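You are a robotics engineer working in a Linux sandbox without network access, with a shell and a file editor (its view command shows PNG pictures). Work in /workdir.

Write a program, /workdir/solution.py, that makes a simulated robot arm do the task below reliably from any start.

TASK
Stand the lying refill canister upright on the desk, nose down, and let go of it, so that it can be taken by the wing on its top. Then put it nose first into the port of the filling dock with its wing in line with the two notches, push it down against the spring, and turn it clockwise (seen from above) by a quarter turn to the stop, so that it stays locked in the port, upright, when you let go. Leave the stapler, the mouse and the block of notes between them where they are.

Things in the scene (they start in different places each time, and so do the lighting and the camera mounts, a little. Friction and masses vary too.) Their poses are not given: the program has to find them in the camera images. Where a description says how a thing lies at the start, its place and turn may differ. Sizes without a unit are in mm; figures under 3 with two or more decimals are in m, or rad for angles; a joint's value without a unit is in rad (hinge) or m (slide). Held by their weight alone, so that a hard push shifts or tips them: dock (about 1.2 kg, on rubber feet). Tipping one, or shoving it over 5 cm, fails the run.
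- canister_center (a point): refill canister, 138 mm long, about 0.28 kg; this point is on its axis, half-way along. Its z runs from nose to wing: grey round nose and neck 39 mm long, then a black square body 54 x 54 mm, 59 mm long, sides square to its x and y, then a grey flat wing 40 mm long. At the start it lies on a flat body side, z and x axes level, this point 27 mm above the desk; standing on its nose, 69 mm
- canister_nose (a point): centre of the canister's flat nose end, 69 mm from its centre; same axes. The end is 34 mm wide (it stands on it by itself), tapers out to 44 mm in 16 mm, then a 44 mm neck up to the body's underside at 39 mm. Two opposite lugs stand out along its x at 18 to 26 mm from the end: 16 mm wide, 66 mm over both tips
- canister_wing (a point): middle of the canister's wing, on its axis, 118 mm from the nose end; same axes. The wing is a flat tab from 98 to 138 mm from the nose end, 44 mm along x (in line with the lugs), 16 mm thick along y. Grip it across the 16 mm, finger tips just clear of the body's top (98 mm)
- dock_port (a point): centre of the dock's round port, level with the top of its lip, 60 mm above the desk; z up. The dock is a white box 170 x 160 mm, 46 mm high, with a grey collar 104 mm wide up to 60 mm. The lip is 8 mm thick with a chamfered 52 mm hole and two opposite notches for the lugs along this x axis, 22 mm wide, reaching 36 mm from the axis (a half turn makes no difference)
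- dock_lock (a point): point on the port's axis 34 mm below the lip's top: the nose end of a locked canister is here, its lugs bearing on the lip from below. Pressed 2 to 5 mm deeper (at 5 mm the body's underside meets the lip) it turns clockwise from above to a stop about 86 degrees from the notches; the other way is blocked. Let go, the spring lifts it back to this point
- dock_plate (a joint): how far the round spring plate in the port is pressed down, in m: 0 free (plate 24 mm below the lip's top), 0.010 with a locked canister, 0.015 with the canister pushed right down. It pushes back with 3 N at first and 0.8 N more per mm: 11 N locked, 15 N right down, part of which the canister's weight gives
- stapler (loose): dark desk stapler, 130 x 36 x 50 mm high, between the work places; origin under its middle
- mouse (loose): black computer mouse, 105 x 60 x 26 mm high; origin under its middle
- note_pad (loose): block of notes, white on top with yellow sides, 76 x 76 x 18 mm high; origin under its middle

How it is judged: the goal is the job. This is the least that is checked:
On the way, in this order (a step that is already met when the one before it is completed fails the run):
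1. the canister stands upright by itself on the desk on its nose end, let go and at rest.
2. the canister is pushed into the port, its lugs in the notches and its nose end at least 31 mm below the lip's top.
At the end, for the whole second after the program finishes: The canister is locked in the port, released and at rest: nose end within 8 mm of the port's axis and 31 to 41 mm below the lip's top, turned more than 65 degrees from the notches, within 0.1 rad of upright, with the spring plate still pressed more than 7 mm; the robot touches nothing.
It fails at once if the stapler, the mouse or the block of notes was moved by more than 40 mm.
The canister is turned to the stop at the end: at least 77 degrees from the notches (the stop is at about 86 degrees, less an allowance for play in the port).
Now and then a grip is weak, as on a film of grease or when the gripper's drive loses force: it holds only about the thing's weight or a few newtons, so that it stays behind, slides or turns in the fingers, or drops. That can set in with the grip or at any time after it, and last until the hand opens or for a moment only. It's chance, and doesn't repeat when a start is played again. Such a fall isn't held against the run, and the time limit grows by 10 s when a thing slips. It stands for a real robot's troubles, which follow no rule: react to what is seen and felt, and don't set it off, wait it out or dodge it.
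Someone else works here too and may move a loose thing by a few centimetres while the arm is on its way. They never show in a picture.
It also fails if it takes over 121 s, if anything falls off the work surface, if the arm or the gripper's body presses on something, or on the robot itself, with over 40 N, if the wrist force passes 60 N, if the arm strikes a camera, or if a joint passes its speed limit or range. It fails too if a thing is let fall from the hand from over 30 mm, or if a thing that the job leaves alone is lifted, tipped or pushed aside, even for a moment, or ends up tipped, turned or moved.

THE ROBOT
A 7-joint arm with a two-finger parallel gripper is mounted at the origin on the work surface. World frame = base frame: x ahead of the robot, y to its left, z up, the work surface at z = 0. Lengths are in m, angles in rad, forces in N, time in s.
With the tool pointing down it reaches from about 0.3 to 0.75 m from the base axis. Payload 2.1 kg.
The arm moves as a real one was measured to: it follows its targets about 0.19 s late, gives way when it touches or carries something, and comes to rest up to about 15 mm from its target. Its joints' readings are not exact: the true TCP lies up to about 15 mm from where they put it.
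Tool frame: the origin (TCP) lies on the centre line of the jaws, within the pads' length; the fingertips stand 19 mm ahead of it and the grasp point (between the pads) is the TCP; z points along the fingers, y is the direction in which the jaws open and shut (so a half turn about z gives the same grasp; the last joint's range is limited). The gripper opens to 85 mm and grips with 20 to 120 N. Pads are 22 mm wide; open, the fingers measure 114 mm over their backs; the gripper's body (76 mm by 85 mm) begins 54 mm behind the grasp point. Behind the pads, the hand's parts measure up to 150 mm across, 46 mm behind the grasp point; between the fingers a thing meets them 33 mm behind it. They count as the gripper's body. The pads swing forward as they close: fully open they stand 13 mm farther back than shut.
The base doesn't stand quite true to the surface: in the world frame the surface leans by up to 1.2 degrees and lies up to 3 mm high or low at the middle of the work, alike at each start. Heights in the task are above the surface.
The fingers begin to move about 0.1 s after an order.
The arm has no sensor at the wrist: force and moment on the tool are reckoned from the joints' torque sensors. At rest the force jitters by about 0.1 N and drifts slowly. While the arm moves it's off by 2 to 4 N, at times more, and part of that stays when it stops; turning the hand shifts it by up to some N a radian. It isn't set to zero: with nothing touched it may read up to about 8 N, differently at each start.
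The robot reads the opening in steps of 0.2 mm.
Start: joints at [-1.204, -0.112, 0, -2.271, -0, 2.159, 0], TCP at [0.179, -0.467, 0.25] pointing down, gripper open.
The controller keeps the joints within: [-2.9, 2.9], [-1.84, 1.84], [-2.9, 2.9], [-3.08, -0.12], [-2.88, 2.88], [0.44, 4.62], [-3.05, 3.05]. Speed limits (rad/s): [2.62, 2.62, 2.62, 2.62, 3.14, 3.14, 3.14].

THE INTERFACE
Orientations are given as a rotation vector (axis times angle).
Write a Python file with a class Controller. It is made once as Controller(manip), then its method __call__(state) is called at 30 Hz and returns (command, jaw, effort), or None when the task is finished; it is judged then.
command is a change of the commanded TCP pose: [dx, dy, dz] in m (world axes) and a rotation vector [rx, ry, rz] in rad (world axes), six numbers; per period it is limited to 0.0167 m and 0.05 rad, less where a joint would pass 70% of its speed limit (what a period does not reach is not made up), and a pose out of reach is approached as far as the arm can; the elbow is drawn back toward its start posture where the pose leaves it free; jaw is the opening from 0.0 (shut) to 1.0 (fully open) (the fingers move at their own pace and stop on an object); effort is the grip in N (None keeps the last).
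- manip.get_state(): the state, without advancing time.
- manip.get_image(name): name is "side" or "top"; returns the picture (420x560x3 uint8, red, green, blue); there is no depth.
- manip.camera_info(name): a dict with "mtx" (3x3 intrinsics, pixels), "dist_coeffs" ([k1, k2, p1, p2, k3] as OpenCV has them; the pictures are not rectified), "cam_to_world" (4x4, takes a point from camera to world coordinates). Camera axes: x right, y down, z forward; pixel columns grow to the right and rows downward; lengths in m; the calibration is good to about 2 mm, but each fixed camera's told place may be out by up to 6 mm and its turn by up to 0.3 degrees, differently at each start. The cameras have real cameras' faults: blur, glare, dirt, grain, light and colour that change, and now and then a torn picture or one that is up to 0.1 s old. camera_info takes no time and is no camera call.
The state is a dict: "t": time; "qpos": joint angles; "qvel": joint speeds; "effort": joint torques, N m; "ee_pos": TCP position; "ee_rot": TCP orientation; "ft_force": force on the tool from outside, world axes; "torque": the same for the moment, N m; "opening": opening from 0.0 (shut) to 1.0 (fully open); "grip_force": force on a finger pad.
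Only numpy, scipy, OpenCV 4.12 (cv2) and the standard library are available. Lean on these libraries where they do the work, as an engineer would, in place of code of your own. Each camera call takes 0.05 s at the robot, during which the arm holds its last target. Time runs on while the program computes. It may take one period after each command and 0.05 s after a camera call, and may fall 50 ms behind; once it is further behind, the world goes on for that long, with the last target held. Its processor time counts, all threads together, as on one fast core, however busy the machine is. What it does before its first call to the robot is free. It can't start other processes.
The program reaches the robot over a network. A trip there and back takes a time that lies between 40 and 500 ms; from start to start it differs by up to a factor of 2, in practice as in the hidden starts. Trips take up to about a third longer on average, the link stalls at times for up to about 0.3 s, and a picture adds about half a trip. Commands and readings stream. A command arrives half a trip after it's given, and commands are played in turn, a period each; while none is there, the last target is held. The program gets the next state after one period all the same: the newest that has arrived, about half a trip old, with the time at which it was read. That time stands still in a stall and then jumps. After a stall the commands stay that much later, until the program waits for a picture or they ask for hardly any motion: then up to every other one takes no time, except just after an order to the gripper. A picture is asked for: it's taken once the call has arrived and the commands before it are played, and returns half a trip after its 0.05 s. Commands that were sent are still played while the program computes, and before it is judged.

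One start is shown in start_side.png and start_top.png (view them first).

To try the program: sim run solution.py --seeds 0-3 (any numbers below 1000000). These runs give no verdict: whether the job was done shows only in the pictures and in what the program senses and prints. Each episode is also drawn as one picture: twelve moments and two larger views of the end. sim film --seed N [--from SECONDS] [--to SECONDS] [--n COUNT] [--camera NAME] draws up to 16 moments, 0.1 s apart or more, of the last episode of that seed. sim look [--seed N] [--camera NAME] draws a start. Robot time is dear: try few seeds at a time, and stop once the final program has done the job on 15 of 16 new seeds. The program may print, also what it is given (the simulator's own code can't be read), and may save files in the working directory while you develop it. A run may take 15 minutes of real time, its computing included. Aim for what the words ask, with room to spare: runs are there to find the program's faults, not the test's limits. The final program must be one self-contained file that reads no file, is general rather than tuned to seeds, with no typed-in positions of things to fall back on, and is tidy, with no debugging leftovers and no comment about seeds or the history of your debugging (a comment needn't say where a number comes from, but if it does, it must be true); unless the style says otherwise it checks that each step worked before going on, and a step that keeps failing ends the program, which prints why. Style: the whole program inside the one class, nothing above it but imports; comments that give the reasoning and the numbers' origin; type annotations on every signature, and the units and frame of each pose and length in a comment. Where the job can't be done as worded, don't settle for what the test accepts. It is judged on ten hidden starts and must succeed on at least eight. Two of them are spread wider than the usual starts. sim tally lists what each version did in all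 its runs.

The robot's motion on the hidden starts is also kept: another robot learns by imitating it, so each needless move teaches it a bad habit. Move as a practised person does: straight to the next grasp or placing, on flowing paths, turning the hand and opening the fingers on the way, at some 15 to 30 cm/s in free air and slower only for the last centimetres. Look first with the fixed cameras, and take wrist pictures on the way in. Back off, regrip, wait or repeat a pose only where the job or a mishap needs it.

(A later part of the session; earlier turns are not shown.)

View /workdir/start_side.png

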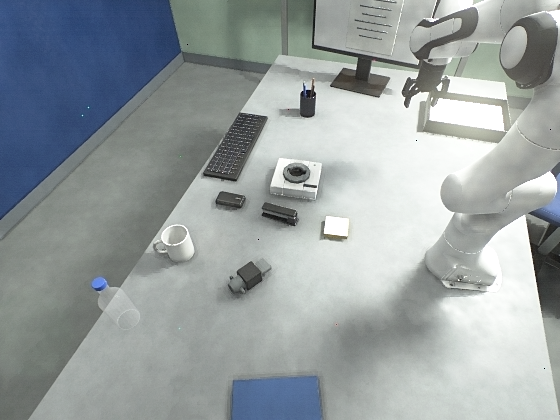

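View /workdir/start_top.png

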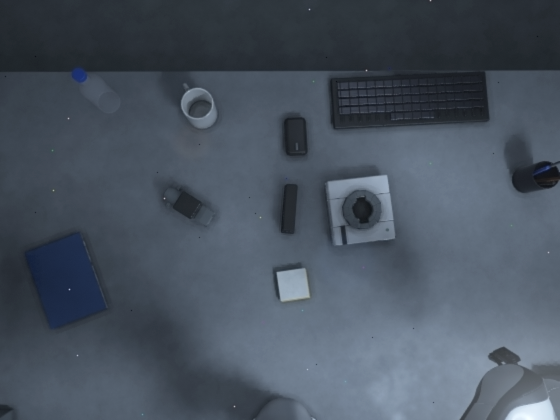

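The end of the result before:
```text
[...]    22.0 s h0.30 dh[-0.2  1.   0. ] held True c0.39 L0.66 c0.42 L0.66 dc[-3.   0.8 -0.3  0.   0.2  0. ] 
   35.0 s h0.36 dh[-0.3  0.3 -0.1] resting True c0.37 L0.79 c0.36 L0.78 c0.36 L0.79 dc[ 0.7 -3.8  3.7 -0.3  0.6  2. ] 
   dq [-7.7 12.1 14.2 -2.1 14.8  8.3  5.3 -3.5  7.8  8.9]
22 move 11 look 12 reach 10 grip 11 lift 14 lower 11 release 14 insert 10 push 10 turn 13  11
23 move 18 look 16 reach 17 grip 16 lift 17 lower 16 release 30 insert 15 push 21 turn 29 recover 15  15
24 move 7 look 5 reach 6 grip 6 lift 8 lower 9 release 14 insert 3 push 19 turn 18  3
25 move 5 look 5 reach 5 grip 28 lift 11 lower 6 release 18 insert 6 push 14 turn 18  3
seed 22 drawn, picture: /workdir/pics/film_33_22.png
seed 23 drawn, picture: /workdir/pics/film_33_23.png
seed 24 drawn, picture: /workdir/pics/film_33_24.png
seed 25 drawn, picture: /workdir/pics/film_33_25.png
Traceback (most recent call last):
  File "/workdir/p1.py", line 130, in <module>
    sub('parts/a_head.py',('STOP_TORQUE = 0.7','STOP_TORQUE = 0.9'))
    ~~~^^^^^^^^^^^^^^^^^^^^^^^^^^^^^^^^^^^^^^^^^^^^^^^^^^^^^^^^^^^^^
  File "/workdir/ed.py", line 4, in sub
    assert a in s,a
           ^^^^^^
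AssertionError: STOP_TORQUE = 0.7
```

```bash
cd /workdir && python3 show.py 23 3 24.5 30 | cut -c1-190 | grep -v _f; python3 show.py 24 5 24 39 | cut -c1-190| grep -v _f
```

```bash
cd /workdir && python3 show.py 25 4 21 33 | cut -c1-190 | grep -v _f; cat t11.py dev.py
```

```text
delay 15
24.53 insert/push            z144 err [ 0.1 -1.3 25.1 -0.3 -0.2  0. ] trim [ 2.5  0.7  7.4 -0.2 -1.3 -0.1] F [-11.4  -2.9  -2. ] Tz-1.53 gap14.8 g81 d10.5 o2.0 a-0.0
24.63 insert/push            z140 err [ 0.1 -1.3 24.8 -0.4 -0.2  0. ] trim [ 2.5  0.9  7.4 -0.1 -1.2 -0.1] F [-11.5  -3.5  -2.1] Tz-1.51 gap14.8 g81 d14.7 o2.2 a-0.0
24.73 insert/push            z136 err [ 0.1 -1.3 24.1 -0.4 -0.2  0. ] trim [ 2.4  1.   7.4 -0.1 -1.2 -0.2] F [-11.3  -3.4  -1.3] Tz-1.47 gap14.8 g81 d18.9 o2.4 a-0.0
24.83 insert/push            z133 err [ 0.1 -1.4 23.8 -0.4 -0.2  0.1] trim [ 2.4  1.2  7.4 -0.  -1.2 -0.2] F [-12.1  -2.7  -1. ] Tz-1.66 gap14.8 g81 d22.8 o2.6 a-0.1
24.93 insert/push            z129 err [ 0.2 -1.4 25.6 -0.5 -0.2  0.1] trim [ 2.4  1.2  7.4 -0.  -1.2 -0.2] F [-12.7  -2.6   2.8] Tz-1.63 gap14.8 g81 d25.0 o2.8 a-0.1
25.06 insert/push            z125 err [ 0.2 -1.4 29.4 -0.5 -0.2  0.1] trim [ 2.4  1.2  7.4 -0.  -1.2 -0.2] F [-12.9  -2.8   3.6] Tz-1.63 gap14.8 g81 d25.2 o2.8 a-0.1
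25.13 insert/push            z121 err [ 0.1 -1.3 32.8 -0.5 -0.3  0.1] trim [ 2.4  1.2  7.4 -0.  -1.2 -0.2] F [-13.1  -3.    4.2] Tz-1.66 gap14.8 g81 d25.8 o2.8 a-0.1
25.18 insert/push            z117 err [ 0.  -1.3 36.2 -0.5 -0.3  0.1] trim [ 2.4  1.2  7.4 -0.  -1.2 -0.2] F [-13.1  -3.    4.6] Tz-1.63 gap14.8 g81 d26.3 o2.8 a-0.1
25.33 insert/push            z113 err [-0.1 -1.3 37.5 -0.6 -0.4  0.1] trim [ 2.4  1.2  7.4 -0.  -1.2 -0.2] F [-13.1  -3.4   6.5] Tz-1.55 gap14.8 g82 d29.1 o2.8 a-0.1
25.43 insert/push            z110 err [-0.2 -1.2 38.6 -0.6 -0.4  0.1] trim [ 2.4  1.2  7.4 -0.  -1.2 -0.2] F [-13.6  -3.4   8.3] Tz-1.56 gap14.8 g82 d30.9 o2.9 a-0.1
25.55 insert/push            z110 err [-0.3 -1.2 37.1 -0.6 -0.5  0.2] trim [ 2.4  1.2  7.4 -0.  -1.2 -0.2] F [-14.1  -3.   10.2] Tz-1.64 gap14.8 g82 d32.8 o2.9 a-0.2
25.63 insert/push            z109 err [-0.4 -1.2 36.3 -0.6 -0.5  0.2] trim [ 2.4  1.2  7.4 -0.  -1.2 -0.2] F [-14.4  -3.2  11. ] Tz-1.62 gap14.8 g82 d34.1 o2.9 a-0.2
25.73 insert/push            z109 err [-0.4 -1.1 35.3 -0.6 -0.6  0.2] trim [ 2.4  1.2  7.4 -0.  -1.2 -0.2] F [-14.7  -3.1  12.5] Tz-1.64 gap14.8 g83 d35.6 o2.9 a-0.2
25.77 insert/push            z108 err [-0.5 -1.1 35.  -0.6 -0.6  0.2] trim [ 2.4  1.2  7.4 -0.  -1.2 -0.2] F [-15.1  -3.3  13.3] Tz-1.66 gap14.8 g83 d36.4 o3.0 a-0.2
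25.92 turn                   z108 err [-0.5 -1.1 33.3 -0.6 -0.6  0.1] trim [ 2.4  1.3  7.4  0.1 -1.1 -0.2] F [-15.1  -3.6  14.6] Tz-1.63 gap14.8 g83 d38.3 o3.0 a-0.1
25.95 turn                   z108 err [-0.5 -1.1 33.2 -0.6 -0.6  0.8] trim [ 2.6  1.6  7.4  0.2 -1.  -0.2] F [-15.1  -3.5  14.7] Tz-1.62 gap14.8 g83 d38.4 o3.0 a-0.1
26.12 turn                   z108 err [-0.6 -1.1 33.1 -0.6 -0.6  2.8] trim [ 2.7  1.8  7.4  0.4 -0.9 -0.2] F [-15.3  -3.8  15. ] Tz-1.62 gap14.8 g83 d38.4 o3.0 a-0.1
26.21 turn                   z108 err [-0.6 -1.2 33.1 -0.6 -0.6  6. ] trim [ 2.7  1.9  7.4  0.5 -0.8 -0.2] F [-15.5  -3.8  15. ] Tz-1.62 gap14.8 g83 d38.5 o3.0 a-0.1
26.28 turn                   z108 err [-0.7 -1.2 33.  -0.6 -0.7 10.4] trim [ 2.8  2.   7.4  0.5 -0.7 -0.2] F [-15.6  -3.7  14.9] Tz-1.65 gap14.8 g83 d38.6 o3.0 a-0.1
26.38 turn                   z108 err [-0.8 -1.3 32.9 -0.5 -0.7 15.8] trim [ 2.9  2.1  7.4  0.6 -0.7 -0.2] F [-15.1  -4.1  15. ] Tz-1.58 gap14.8 g83 d38.6 o2.9 a0.0
26.50 turn                   z108 err [-0.7 -1.8 32.9 -0.3 -0.7 21.8] trim [ 2.9  2.3  7.4  0.6 -0.6 -0.2] F [-15.5  -3.9  15.2] Tz-1.71 gap14.8 g83 d38.7 o2.9 a0.4
26.62 turn                   z108 err [-0.2 -2.4 32.9  0.  -0.7 26.9] trim [ 2.9  2.7  7.4  0.6 -0.6 -0.2] F [-15.3  -2.7  14.3] Tz-1.80 gap14.8 g83 d38.6 o3.2 a2.4
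26.71 turn                   z108 err [-0.1 -2.5 32.9  0.2 -0.8 31.7] trim [ 2.7  3.2  7.4  0.5 -0.5 -0.2] F [-16.2  -2.7  13.6] Tz-1.75 gap14.8 g83 d38.6 o3.1 a5.1
26.80 turn                   z108 err [-0.3 -2.2 32.9  0.3 -0.9 35.9] trim [ 2.7  3.4  7.4  0.5 -0.4 -0.2] F [-16.3  -2.8  13.4] Tz-1.64 gap14.8 g83 d38.7 o2.6 a8.7
26.93 turn                   z108 err [-0.5 -1.6 32.9  0.4 -0.9 37.2] trim [ 2.7  3.5  7.4  0.5 -0.3 -0.2] F [-16.   -1.2  13.3] Tz-1.64 gap14.8 g83 d38.7 o2.1 a15.2
27.02 turn                   z108 err [-0.5 -1.4 32.9  0.5 -1.  38.7] trim [ 2.8  3.4  7.4  0.4 -0.3 -0.2] F [-16.9  -0.2  11.2] Tz-1.73 gap14.8 g83 d38.6 o2.1 a21.5
27.12 turn                   z108 err [-0.6 -1.3 32.8  0.5 -1.  39. ] trim [ 2.8  3.5  7.4  0.4 -0.2 -0.2] F [-19.   -1.   14.3] Tz-1.51 gap14.8 g83 d38.8 o2.1 a28.4
27.22 turn                   z108 err [-0.8 -1.1 32.6  0.5 -1.  38.8] trim [ 2.9  3.6  7.4  0.3 -0.1 -0.2] F [-19.2  -2.1  13.7] Tz-1.06 gap14.8 g83 d38.9 o1.9 a35.1
27.30 turn                   z108 err [-0.9 -0.8 32.7  0.5 -1.1 38.3] trim [ 2.9  3.8  7.4  0.3 -0.1 -0.2] F [-18.1  -1.3  14.1] Tz-0.86 gap14.8 g83 d38.9 o1.8 a41.5
27.39 turn                   z108 err [-1.  -0.4 32.7  0.5 -1.1 36.1] trim [ 3.1  3.8  7.4  0.2  0.  -0.2] F [-20.9  -1.8  13.8] Tz-0.52 gap14.8 g83 d38.9 o1.7 a48.5
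27.51 turn                   z108 err [-1.4  0.1 32.7  0.5 -1.  30.9] trim [ 3.3  3.6  7.4  0.2  0.1 -0.2] F [-19.7  -0.   14.1] Tz-0.41 gap14.8 g83 d38.9 o1.5 a57.3
27.62 turn                   z108 err [-1.4  0.3 32.7  0.5 -1.  25.6] trim [ 3.5  3.5  7.4  0.1  0.2 -0.2] F [-20.2  -0.1  12.9] Tz-0.07 gap14.8 g83 d38.9 o1.7 a65.1
27.69 turn                   z108 err [-1.5  0.2 32.7  0.5 -0.9 21.7] trim [ 3.7  3.4  7.4  0.   0.3 -0.2] F [-20.9   1.1  13.5] Tz0.02 gap14.8 g83 d38.9 o1.5 a70.1
27.78 turn/release           z111 err [-1.4  0.2 29.7  0.4 -0.8 15. ] trim [ 3.8  3.4  7.4  0.   0.3 -0.2] F [-20.3   1.6  14.1] Tz0.21 gap14.8 g83 d39.0 o1.4 a75.6
27.88 turn/release           z119 err [-1.   0.3 21.   0.3 -0.5  6.1] trim [ 3.8  3.4  7.4  0.   0.3 -0.2] F [-18.7   1.3  12.9] Tz0.44 gap14.8 g83 d39.0 o1.5 a80.8
27.99 turn/release           z128 err [-1.2  1.  12.3  0.2 -0.  -1.9] trim [ 3.8  3.4  7.4  0.   0.3 -0.2] F [-20.1   1.2  12.7] Tz0.88 gap14.8 g83 d39.0 o1.7 a85.0
28.08 turn/release           z137 err [-1.3  1.7  3.7  0.1  0.3 -8.1] trim [ 3.8  3.4  7.4  0.   0.3 -0.2] F [-20.    0.9  12. ] Tz1.28 gap14.8 g83 d39.0 o2.3 a87.5
28.18 turn/release           z145 err [ -0.7   1.7  -4.9  -0.1   0.6 -12.6] trim [ 3.8  3.4  7.4  0.   0.3 -0.2] F [-19.5   0.8  10.3] Tz1.52 gap14.8 g83 d38.9 o2.4 a88.3
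28.22 turn/release/hold      z145 err [ -0.7   1.8  -4.8  -0.1   0.6 -12.6] trim [ 3.8  3.4  7.4  0.   0.3 -0.2] F [-19.    0.8   8.8] Tz1.52 gap14.8 g83 d38.8 o2.5 a88.2
28.30 turn/release/hold      z145 err [ -0.7   1.8  -4.6  -0.1   0.6 -11.9] trim [ 3.8  3.4  7.4  0.   0.3 -0.2] F [-18.1   1.1   5.9] Tz0.98 gap14.8 g82 d38.8 o2.5 a88.2
28.43 turn/release/hold      z145 err [-0.1  2.1 -2.4 -0.1  0.7 -9.7] trim [ 3.8  3.4  7.4  0.   0.3 -0.2] F [-18.8  -0.    5.8] Tz0.56 gap14.8 g82 d38.8 o2.5 a88.2
28.48 turn/release/hold      z145 err [ 0.4  1.9 -0.4 -0.1  0.7 -8.1] trim [ 3.8  3.4  7.4  0.   0.3 -0.2] F [-18.9   0.    4.2] Tz0.51 gap14.8 g82 d38.8 o2.5 a88.2
28.62 turn/release/hold      z145 err [ 0.7  1.7  0.1 -0.   0.7 -4.2] trim [ 3.8  3.4  7.4  0.   0.3 -0.2] F [-14.1   3.5  -3.9] Tz0.14 gap16.3 g2 d38.8 o2.5 a88.2
28.65 check_lock/move        z146 err [ 0.9  1.8  0.2  0.   0.7 -3.4] trim [ 3.5  3.1  6.8  0.   0.3 -0.2] F [-15.9   2.9  -2.4] Tz0.25 gap20.9 g0 d38.8 o2.5 a88.2
28.74 check_lock/move        z147 err [ 2.5  3.2  0.8  0.2  0.5 -2.1] trim [ 2.7  2.4  5.3  0.   0.2 -0.1] F [-16.    2.2  -2.6] Tz0.29 gap34.2 g0 d38.8 o2.5 a88.2
28.86 check_lock/move        z153 err [ 4.2  4.8 -3.2  0.4  0.3 -1.4] trim [ 2.1  1.9  4.1  0.   0.2 -0.1] F [-16.8   1.9  -2.5] Tz0.38 gap51.7 g0 d38.8 o2.5 a88.2
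28.96 check_lock/move        z166 err [  4.6   5.5 -15.6   0.4   0.2  -1.2] trim [ 1.6  1.5  3.2  0.   0.1 -0.1] F [-16.5   2.   -2.4] Tz0.35 gap60.0 g0 d38.8 o2.5 a88.2
29.04 check_lock/move        z184 err [  4.6   5.6 -33.2   0.4   0.2  -1.1] trim [ 1.3  1.1  2.5  0.   0.1 -0.1] F [-16.4   2.1  -2.5] Tz0.33 gap60.0 g0 d38.8 o2.5 a88.2
29.15 check_lock/move        z200 err [  4.6   5.4 -49.8   0.4   0.2  -1. ] trim [ 1.   0.9  1.9  0.   0.1 -0. ] F [-16.1   2.4  -2.5] Tz0.23 gap60.0 g0 d38.8 o2.5 a88.2
29.24 check_lock/move        z211 err [  4.7   4.9 -60.5   0.3   0.2  -1. ] trim [ 0.8  0.7  1.5  0.   0.1 -0. ] F [-15.9   2.5  -2.3] Tz0.22 gap60.0 g0 d38.8 o2.5 a88.2
29.32 check_lock/move        z215 err [  5.2   4.7 -63.4   0.3   0.1  -0.9] trim [ 0.6  0.5  1.2  0.   0.  -0. ] F [-16.    2.7  -2.6] Tz0.15 gap60.0 g0 d38.8 o2.5 a88.2
29.45 check_lock/move        z215 err [  6.5   4.7 -54.3   0.4  -0.3  -0.8] trim [ 0.5  0.4  0.9  0.   0.  -0. ] F [-15.8   3.   -3.3] Tz0.08 gap60.0 g0 d38.8 o2.5 a88.2
29.48 check_lock/look/hold   z215 err [  6.6   4.8 -51.1   0.4  -0.3  -0.7] trim [ 0.5  0.4  0.9  0.   0.  -0. ] F [-15.3   3.   -3.7] Tz0.08 gap60.0 g0 d38.8 o2.5 a88.2
29.57 check_lock/look/hold   z215 err [  6.8   5.  -36.4   0.5  -0.3  -0.6] trim [ 0.5  0.4  0.9  0.   0.  -0. ] F [-14.9   3.   -2.4] Tz0.08 gap60.0 g0 d38.8 o2.5 a88.2
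29.66 recover/hold           z215 err [  7.    5.1 -20.    0.6  -0.5  -0.5] trim [ 0.5  0.4  0.9  0.   0.  -0. ] F [-14.    2.2  -2.2] Tz0.19 gap60.0 g0 d34.0 o3.0 a77.8
delay 20
24.11 carry/lift             z198 err [-52.6 123.4  40.6  -0.5  -1.2  -0.6] trim [-0.   0.   4.2  0.  -0.  -0. ] F [-0.6 -0.3 -0.6] Tz0.04 gap14.8 g78 
24.18 look_at_held/look/hold z198 err [-45.9 104.8  42.   -0.5  -1.2  -0.6] trim [-0.   0.   4.2  0.  -0.  -0. ] F [-1.3 -0.8 -0.9] Tz0.12 gap14.8 g78 
24.35 look_at_held/look/hold z198 err [-28.3  56.7  45.3  -0.5  -1.   -0.6] trim [-0.   0.   4.2  0.  -0.  -0. ] F [-0.1 -1.8 -2.4] Tz0.26 gap14.8 g78 
24.37 insert                 z193 err [-23.4  50.   50.4  -0.6  -2.   -0.7] trim [ 3.1 -2.   8.   0.1 -1.1 -0.1] F [-0.4 -1.6 -2.3] Tz0.24 gap14.8 g78 
25.49 insert                 z193 err [-0.7 -0.8  0.9  0.   0.  -0.1] trim [ 2.9 -1.3  8.   0.1 -1.1 -0.1] F [ 1.5 -2.3 -0.6] Tz0.34 gap14.8 g78 d-15.7 o6.2 a0.0
25.64 insert                 z190 err [-3.4  0.7  4.4  0.1  0.9 -0. ] trim [ 2.7 -1.1  8.   0.1 -1.  -0.1] F [ 1.3 -2.4 -0.6] Tz0.35 gap14.8 g78 d-15.7 o6.1 a0.0
25.80 insert                 z182 err [-3.7  1.  12.3  0.1  0.9 -0. ] trim [ 2.7 -1.1  8.   0.1 -1.  -0.1] F [ 1.3 -2.5 -0.3] Tz0.36 gap14.8 g78 d-15.7 o6.1 a0.0
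25.99 insert                 z174 err [-3.6  1.8 19.4  0.3  0.9  0. ] trim [ 2.5 -1.3  8.   0.1 -1.  -0.1] F [ 1.1 -2.4  0.2] Tz0.35 gap14.8 g78 d-15.4 o6.2 a-0.0
26.07 insert                 z171 err [-3.3  2.3 23.1  0.4  0.9  0.1] trim [ 2.5 -1.5  8.  -0.  -1.  -0.1] F [ 1.3 -2.7  0.2] Tz0.39 gap14.8 g78 d-15.3 o6.3 a-0.1
26.32 insert/push            z169 err [ 0.5  1.8 24.2  0.6  0.   0. ] trim [ 2.5 -2.1  8.  -0.2 -1.  -0.1] F [ 1.3 -2.9  0.9] Tz0.42 gap14.8 g78 d-15.0 o3.5 a-0.0
26.48 insert/push            z163 err [ 1.3  1.6 26.2  0.8 -0.1 -0. ] trim [ 2.  -2.4  8.  -0.4 -1.  -0.1] F [ 1.  -3.1  0.9] Tz0.44 gap14.8 g78 d-10.9 o3.8 a0.0
26.58 insert/push            z157 err [ 1.4  1.7 27.6  0.8 -0.2  0. ] trim [ 1.6 -2.6  8.  -0.5 -0.9 -0.1] F [ 1.3 -2.7  1.7] Tz0.39 gap14.8 g78 d-6.7 o4.0 a-0.0
26.82 insert/push            z151 err [ 1.2  1.4 25.   0.8 -0.   0.2] trim [ 1.3 -2.7  8.  -0.6 -0.9 -0.2] F [ 1.8 -3.2  0.6] Tz0.46 gap14.8 g78 d1.8 o3.4 a-0.2
26.98 insert/push            z146 err [ 1.3  0.7 29.1  0.7 -0.1  0.4] trim [ 1.2 -2.8  8.  -0.7 -0.9 -0.3] F [ 1.8 -2.8  0.8] Tz0.41 gap14.8 g78 d3.6 o2.7 a-0.4
27.16 insert/push            z139 err [ 0.9  0.2 30.9  0.5 -0.1  0.5] trim [ 1.  -2.7  8.  -0.7 -0.9 -0.5] F [ 1.3 -3.3  0.4] Tz0.48 gap14.8 g78 d8.0 o1.7 a-0.5
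27.29 insert/push            z133 err [ 0.3  0.2 32.5  0.4 -0.1  0.5] trim [ 0.9 -2.6  8.  -0.8 -0.9 -0.5] F [ 1.1 -2.9  0.4] Tz0.43 gap14.8 g78 d12.9 o1.1 a-0.5
27.43 insert/push            z127 err [ 0.   0.1 33.8  0.3 -0.   0.5] trim [ 1.  -2.7  8.  -0.8 -0.9 -0.6] F [ 0.9 -2.5  0.3] Tz0.36 gap14.8 g78 d18.0 o0.7 a-0.5
27.55 insert/push            z123 err [ 0.2 -0.  35.   0.2 -0.1  0.4] trim [ 0.9 -2.7  8.  -0.8 -0.9 -0.7] F [-0.6 -2.9  5.8] Tz0.48 gap14.8 g79 d20.8 o0.6 a-0.4
27.70 insert/push            z123 err [ 1.  -0.5 35.   0.1 -0.3  0.2] trim [ 0.6 -2.6  8.  -0.8 -0.8 -0.7] F [-2.1 -2.4  7.5] Tz0.48 gap14.8 g79 d20.7 o2.1 a-0.3
27.99 insert/push            z124 err [ 0.8 -1.1 32.9  0.1 -0.3 -0.5] trim [ 0.6 -2.6  8.  -0.8 -0.8 -0.7] F [-5.1 -1.7 15. ] Tz0.50 gap14.8 g81 d21.0 o2.2 a-0.1
28.16 insert/push            z128 err [ 1.4 -1.9 29.5  0.1 -0.4 -0.5] trim [ 0.6 -2.6  8.  -0.8 -0.8 -0.7] F [-5.7 -1.4 17.2] Tz0.50 gap14.8 g81 d21.1 o2.2 a-0.1
28.31 insert/push            z131 err [ 2.7 -2.1 26.1  0.1 -0.4  0.8] trim [ 0.6 -2.6  8.  -0.8 -0.8 -0.7] F [-6.  -1.2 18.3] Tz0.51 gap14.8 g81 d21.2 o2.2 a-0.0
28.47 insert/push            z134 err [ 4.  -0.8 22.7  0.1 -0.4  2. ] trim [ 0.6 -2.6  8.  -0.8 -0.8 -0.7] F [-5.9 -1.1 18. ] Tz0.49 gap14.8 g81 d21.2 o2.2 a-0.0
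28.59 insert/push            z138 err [ 4.4  1.4 19.4  0.  -0.4  1.2] trim [ 0.6 -2.6  8.  -0.8 -0.8 -0.7] F [-5.7 -1.2 17.5] Tz0.43 gap14.8 g81 d21.2 o2.2 a-0.1
28.74 insert/push            z141 err [ 3.1  3.7 16.2 -0.  -0.4 -1.5] trim [ 0.6 -2.6  8.  -0.8 -0.8 -0.7] F [-4.9 -1.7 15.6] Tz0.39 gap14.8 g81 d21.1 o2.2 a-0.3
28.99 insert/push            z144 err [ 0.1  5.  13.  -0.  -0.4 -3.6] trim [ 0.6 -2.6  8.  -0.8 -0.8 -0.7] F [-3.  -1.5 12.7] Tz0.43 gap14.8 g81 d21.0 o2.2 a0.2
29.12 insert/push            z148 err [-3.2  4.   9.7 -0.  -0.4 -2.3] trim [ 0.6 -2.6  8.  -0.8 -0.8 -0.7] F [-2.4 -1.5 11.6] Tz0.51 gap14.8 g80 d20.9 o2.2 a1.0
29.28 insert/push            z151 err [-5.2  0.4  6.6 -0.  -0.4  1.4] trim [ 0.6 -2.6  8.  -0.8 -0.8 -0.7] F [-1.7 -1.1  9.4] Tz0.47 gap14.8 g80 d20.8 o2.2 a1.5
29.41 insert/push            z153 err [-4.5 -4.1  4.8 -0.  -0.4  3.2] trim [ 0.6 -2.6  8.  -0.8 -0.8 -0.7] F [-0.8 -0.7  8.2] Tz0.40 gap14.8 g80 d20.8 o2.1 a1.4
29.53 insert/push            z153 err [-0.9 -7.7  4.  -0.1 -0.4  0.9] trim [ 0.6 -2.6  8.  -0.8 -0.8 -0.7] F [-0.2 -0.5  7.2] Tz0.23 gap14.8 g80 d20.7 o2.2 a0.3
29.82 insert/push            z151 err [ 4.4 -8.5  6.4 -0.  -0.5 -3.2] trim [ 0.6 -2.6  8.  -0.8 -0.8 -0.7] F [-1.2 -0.3  3.6] Tz0.22 gap14.8 g79 d20.4 o2.5 a-1.2
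29.94 insert/push            z147 err [ 9.3 -4.6 10.8 -0.  -0.5 -5.8] trim [ 0.6 -2.6  8.  -0.8 -0.8 -0.7] F [-0.7 -0.3  1.8] Tz0.25 gap14.8 g79 d20.3 o2.7 a0.0
30.12 insert/push            z141 err [10.6  2.1 17.  -0.  -0.5 -3.9] trim [ 0.6 -2.6  8.  -0.8 -0.8 -0.7] F [-1.6 -3.2  0.8] Tz0.48 gap14.8 g79 d20.3 o3.0 a3.2
30.32 insert/push            z136 err [ 7.9  7.9 22.4 -0.3 -0.4  1.7] trim [ 0.6 -2.6  8.  -0.8 -0.8 -0.7] F [-1.7 -4.1  1.5] Tz0.40 gap14.8 g79 d20.3 o3.0 a3.4
30.42 insert/push            z131 err [ 2.6 10.7 27.4 -0.6 -0.3  3.6] trim [ 0.6 -2.6  8.  -0.8 -0.8 -0.7] F [-2.4 -4.3  2. ] Tz0.40 gap14.8 g79 d20.2 o2.9 a1.8
30.65 insert/push            z127 err [-3.9  9.  31.  -0.8 -0.3  3.1] trim [ 0.6 -2.6  8.  -0.8 -0.8 -0.7] F [-0.  -3.   4.1] Tz0.39 gap14.8 g79 d20.5 o2.0 a-3.1
30.82 insert/push            z126 err [-8.3  3.1 31.4 -0.7 -0.6 -2.7] trim [ 0.6 -2.6  8.  -0.8 -0.8 -0.7] F [-0.3 -0.2  6.8] Tz0.50 gap14.8 g80 d20.8 o1.9 a-2.7
30.96 insert/push            z128 err [-8.5 -3.5 29.7 -0.7 -0.6 -5.7] trim [ 0.6 -2.6  8.  -0.8 -0.8 -0.7] F [-0.6  0.8  8.4] Tz0.51 gap14.8 g80 d20.9 o2.4 a0.6
31.16 insert/push            z130 err [-4.8 -8.2 27.5 -0.6 -0.6 -3.5] trim [ 0.6 -2.6  8.  -0.8 -0.8 -0.7] F [-0.8  2.1  9.9] Tz0.43 gap14.8 g80 d21.0 o2.4 a4.1
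31.31 insert/push            z133 err [ 1.1 -9.3 24.1 -0.6 -0.6  2.3] trim [ 0.6 -2.6  8.  -0.8 -0.8 -0.7] F [-2.1  0.4 11.9] Tz0.19 gap14.8 g80 d21.1 o2.4 a3.4
31.49 insert/push            z136 err [ 6.2 -8.  20.8 -0.5 -0.6  5.6] trim [ 0.6 -2.6  8.  -0.8 -0.8 -0.7] F [-6.2 -1.1 13.3] Tz0.20 gap14.8 g81 d21.1 o3.1 a-0.9
31.54 insert/push            z140 err [ 8.7 -2.7 17.4 -0.5 -0.6  0.7] trim [ 0.6 -2.6  8.  -0.8 -0.8 -0.7] F [-6.2 -1.5 12.9] Tz0.20 gap14.8 g81 d21.1 o3.1 a-2.0
31.74 insert/push            z137 err [ 6.4  4.6 10.8 -0.4 -0.1 -1.6] trim [ 0.6 -2.6  8.  -0.8 -0.8 -0.7] F [-1.3 -5.   6.8] Tz0.56 gap14.8 g79 d30.0 o0.6 a-3.1
31.98 insert/push            z131 err [ 2.9  3.5 14.8 -0.5 -0.1 -4.7] trim [ 0.6 -2.6  8.  -0.8 -0.8 -0.7] F [-3.3 -3.6  8.4] Tz0.51 gap14.8 g80 d32.7 o0.7 a2.7
32.06 insert/push            z124 err [ 0.7  2.9 22.  -0.5 -0.1 -5.1] trim [ 0.6 -2.6  8.  -0.8 -0.8 -0.7] F [-1.8 -3.6  8.1] Tz0.48 gap14.8 g80 d32.2 o0.7 a4.2
32.32 insert/push            z117 err [-0.8  2.3 32.6 -0.5 -0.3 -3.3] trim [ 0.6 -2.6  8.  -0.8 -0.8 -0.7] F [ 0.4 -1.8  4. ] Tz0.33 gap14.8 g79 d28.3 o0.7 a2.9
32.49 insert/push            z111 err [-1.7 -0.5 40.  -0.5 -0.4  1.5] trim [ 0.6 -2.6  8.  -0.8 -0.8 -0.7] F [ 0.1 -2.   3.8] Tz0.43 gap14.8 g79 d27.5 o2.0 a-1.6
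32.65 insert/push            z109 err [-1.9 -0.9 41.5 -0.5 -0.4  1.9] trim [ 0.6 -2.6  8.  -0.8 -0.8 -0.7] F [-0.6 -2.6  5.4] Tz0.47 gap14.8 g79 d28.0 o2.2 a-1.9
32.80 insert/push            z108 err [-1.8 -0.9 39.6 -0.5 -0.4  1.5] trim [ 0.6 -2.6  8.  -0.8 -0.8 -0.7] F [-1.8 -2.7  8.6] Tz0.60 gap14.8 g79 d30.7 o2.3 a-1.6
32.96 insert/push            z107 err [-1.7 -0.9 37.1 -0.5 -0.3  0.9] trim [ 0.6 -2.6  8.  -0.8 -0.8 -0.7] F [-3.3 -2.4 10.4] Tz0.58 gap14.8 g80 d34.1 o2.2 a-0.9
33.12 insert/push            z106 err [-1.5 -1.  35.2 -0.4 -0.3  0.5] trim [ 0.6 -2.6  8.  -0.8 -0.8 -0.7] F [-3.9 -2.6 12.6] Tz0.65 gap14.8 g80 d36.7 o2.3 a-0.5
33.19 turn                   z106 err [-1.4 -1.  34.2 -0.4 -0.3  0.4] trim [ 0.7 -2.5  8.  -0.8 -0.8 -0.7] F [-4.1 -2.7 12.9] Tz0.67 gap14.8 g80 d37.8 o2.3 a-0.4
33.34 turn                   z106 err [-1.4 -1.2 32.8 -0.4 -0.3  2.2] trim [ 1.1 -2.1  8.  -0.6 -0.7 -0.7] F [-4.6 -2.1 14. ] Tz0.59 gap14.8 g80 d39.1 o2.3 a-0.3
33.52 turn                   z106 err [-1.4 -1.6 32.8 -0.4 -0.3  7.5] trim [ 1.4 -1.9  8.  -0.5 -0.6 -0.7] F [-4.6 -2.  14.3] Tz0.60 gap14.8 g80 d39.2 o2.3 a-0.2
33.62 turn                   z106 err [-1.6 -2.3 32.8 -0.4 -0.3 16.1] trim [ 1.6 -1.7  8.  -0.4 -0.6 -0.7] F [-4.7 -2.1 14.4] Tz0.60 gap14.8 g80 d39.2 o2.3 a-0.2
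33.75 turn                   z106 err [-2.  -3.2 32.5 -0.3 -0.4 27.1] trim [ 1.7 -1.7  8.  -0.4 -0.6 -0.7] F [-4.6 -2.2 14.6] Tz0.58 gap14.8 g80 d39.4 o2.3 a-0.2
33.99 turn                   z106 err [-2.7 -4.  32.2 -0.2 -0.4 39.3] trim [ 2.  -1.5  8.  -0.3 -0.6 -0.7] F [-3.9 -2.3 14.6] Tz0.57 gap14.8 g80 d39.8 o2.3 a0.2
34.19 turn                   z106 err [-3.4 -4.6 32.2 -0.2 -0.5 48.7] trim [ 2.3 -1.1  8.  -0.2 -0.5 -0.7] F [-5.3 -1.6 14.8] Tz0.57 gap14.8 g80 d39.8 o2.5 a3.9
34.35 turn                   z106 err [-4.4 -4.3 31.7 -0.1 -0.5 55.2] trim [ 2.5 -0.7  8.  -0.1 -0.5 -0.7] F [-5.3 -2.4 14.5] Tz0.72 gap14.8 g80 d40.2 o2.1 a10.0
34.48 turn                   z106 err [-5.2 -3.6 31.4  0.  -0.5 59.5] trim [ 2.9 -0.6  8.  -0.  -0.5 -0.7] F [-4.  -1.7 15. ] Tz0.56 gap14.8 g81 d40.6 o1.6 a16.7
34.67 turn                   z106 err [-5.4 -2.1 31.5  0.  -0.6 54.7] trim [ 3.2 -0.7  8.  -0.  -0.5 -0.7] F [-1.9 -2.8 14. ] Tz0.51 gap14.8 g81 d40.5 o0.9 a30.2
34.85 turn                   z106 err [-5.3 -0.8 31.5  0.1 -0.6 46.9] trim [ 3.6 -0.9  8.   0.  -0.5 -0.7] F [-3.6 -1.5 14.2] Tz0.50 gap14.8 g81 d40.5 o0.3 a43.4
35.02 turn                   z106 err [-4.6 -0.6 31.8 -0.  -0.6 36. ] trim [ 4.1 -1.   8.   0.  -0.4 -0.7] F [-2.9 -1.  13.3] Tz0.38 gap14.8 g80 d40.2 o0.7 a56.2
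35.16 turn                   z106 err [-3.5 -0.2 31.7 -0.  -0.7 26.3] trim [ 4.4 -0.8  8.   0.1 -0.3 -0.7] F [-2.7  0.8 13.8] Tz0.27 gap14.8 g80 d40.3 o0.7 a66.4
35.32 turn                   z106 err [-2.4  0.4 31.4 -0.1 -0.7 17.1] trim [ 4.5 -1.   8.   0.1 -0.2 -0.7] F [-4.  0. 14.] Tz0.42 gap14.8 g80 d40.5 o1.1 a76.3
35.52 turn                   z106 err [-3.2 -1.1 30.5 -0.2 -0.4  8.7] trim [ 5.  -0.9  8.   0.1 -0.2 -0.7] F [-6.4  1.4 16.8] Tz0.23 gap14.8 g81 d41.5 o2.2 a85.4
35.64 turn                   z106 err [-3.6 -1.2 30.4 -0.2 -0.3  6.5] trim [ 6.  -0.4  8.   0.2 -0.2 -0.7] F [-5.9  0.8 17. ] Tz0.89 gap14.8 g82 d41.6 o2.7 a88.2
35.79 turn                   z106 err [-3.1 -1.4 30.5 -0.2 -0.3  6. ] trim [ 6.6 -0.   8.   0.2 -0.1 -0.7] F [-2.9  0.2 14.2] Tz0.80 gap14.8 g81 d41.5 o2.6 a89.4
36.02 turn                   z106 err [-2.4 -1.3 30.5 -0.2 -0.4  5.5] trim [ 6.8  0.2  8.   0.3 -0.1 -0.7] F [-3.  -0.6 13.7] Tz0.82 gap14.8 g81 d41.5 o2.4 a90.5
36.18 turn                   z106 err [-1.8 -1.2 30.5 -0.2 -0.4  5.5] trim [ 6.7  0.2  8.   0.3  0.  -0.7] F [-3.3 -0.7 14.5] Tz0.81 gap14.8 g81 d41.5 o2.2 a91.3
36.36 turn                   z106 err [-1.2 -1.3 30.5  0.  -0.5  5.3] trim [ 6.8  0.5  8.   0.3  0.1 -0.7] F [-3.9 -1.1 14.4] Tz0.82 gap14.8 g81 d41.5 o2.2 a92.1
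36.52 turn                   z106 err [-0.6 -1.2 30.5  0.1 -0.6  5.2] trim [ 6.9  0.8  8.   0.2  0.2 -0.7] F [-4.1 -0.5 14.2] Tz0.83 gap14.8 g81 d41.5 o2.5 a92.8
36.69 turn                   z106 err [ 0.1 -1.1 30.5  0.1 -0.6  5.2] trim [ 6.8  1.1  8.   0.2  0.3 -0.7] F [-4.3 -0.6 13.6] Tz0.89 gap14.8 g81 d41.5 o3.1 a93.6
36.85 turn                   z106 err [ 0.5 -1.1 30.5  0.1 -0.6  5.2] trim [ 6.5  1.3  8.   0.2  0.4 -0.7] F [-4.2 -0.9 12.9] Tz0.88 gap14.8 g81 d41.5 o3.5 a94.2
36.98 turn                   z106 err [ 0.9 -1.  30.5  0.1 -0.6  5.4] trim [ 6.2  1.4  8.   0.2  0.5 -0.7] F [-4.  -1.2 12.8] Tz0.88 gap14.8 g81 d41.5 o3.8 a94.7
37.17 turn                   z106 err [ 1.5 -0.8 30.5  0.  -0.6  5.3] trim [ 5.8  1.5  8.   0.2  0.6 -0.7] F [-3.2 -1.  12.8] Tz0.81 gap14.8 g81 d41.4 o4.3 a95.4
37.32 turn                   z106 err [ 1.9 -0.6 30.5  0.  -0.6  5.4] trim [ 5.3  1.7  8.   0.2  0.7 -0.7] F [-3.2 -1.3 12.9] Tz0.82 gap14.8 g81 d41.4 o4.6 a96.0
37.49 turn                   z106 err [ 2.4 -0.5 30.5 -0.  -0.6  5.4] trim [ 4.8  1.8  8.   0.3  0.8 -0.7] F [-2.6 -1.4 13. ] Tz0.76 gap14.8 g81 d41.4 o5.0 a96.7
37.67 turn                   z106 err [ 2.8 -0.3 30.5 -0.  -0.6  5.3] trim [ 4.1  1.8  8.   0.3  0.9 -0.7] F [-2.7 -1.1 12.9] Tz0.88 gap14.8 g81 d41.4 o5.3 a97.4
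37.86 turn                   z106 err [ 3.1 -0.2 30.5 -0.  -0.5  5.3] trim [ 3.4  1.8  8.   0.3  0.9 -0.7] F [-2.5 -1.2 13.1] Tz0.88 gap14.8 g81 d41.4 o5.7 a98.2
37.92 turn/release           z109 err [ 3.  -0.1 27.8 -0.  -0.5  4.7] trim [ 3.3  1.8  8.   0.3  1.  -0.7] F [-2.3 -1.1 13.1] Tz0.88 gap14.8 g81 d41.4 o5.8 a98.4
38.02 turn/release           z123 err [ 1.9  0.  14.1 -0.  -0.3  2.4] trim [ 3.3  1.8  8.   0.3  1.  -0.7] F [-2.2 -1.5 13.3] Tz0.88 gap14.8 g81 d41.4 o5.9 a98.8
38.14 turn/release           z136 err [ 0.9  0.1  0.5 -0.  -0.1 -0.1] trim [ 3.3  1.8  8.   0.3  1.  -0.7] F [-1.9 -1.8 13.7] Tz0.85 gap14.8 g81 d41.4 o6.1 a99.3
38.34 turn/release/hold      z142 err [ 0.6  0.3 -5.  -0.  -0.  -1.7] trim [ 3.3  1.8  8.   0.3  1.  -0.7] F [-1.3 -1.7 13.8] Tz0.81 gap14.8 g81 d41.4 o6.3 a100.1
38.51 turn/release/hold      z142 err [ 0.8  0.4 -5.  -0.  -0.  -2.3] trim [ 3.3  1.8  8.   0.3  1.  -0.7] F [-1.  -1.8 13.4] Tz0.85 gap14.8 g81 d41.4 o6.3 a100.1
38.67 turn/release/hold      z142 err [ 1.   0.5 -4.7 -0.   0.  -2.4] trim [ 3.3  1.8  8.   0.3  1.  -0.7] F [-0.4 -2.   8.2] Tz0.65 gap14.8 g80 d41.4 o6.3 a100.1
38.79 turn/release/hold      z142 err [ 1.2  0.8 -3.7 -0.   0.1 -2.2] trim [ 3.3  1.8  8.   0.3  1.  -0.7] F [-0.9 -1.5  7. ] Tz0.52 gap14.8 g80 d41.4 o6.3 a100.1
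```

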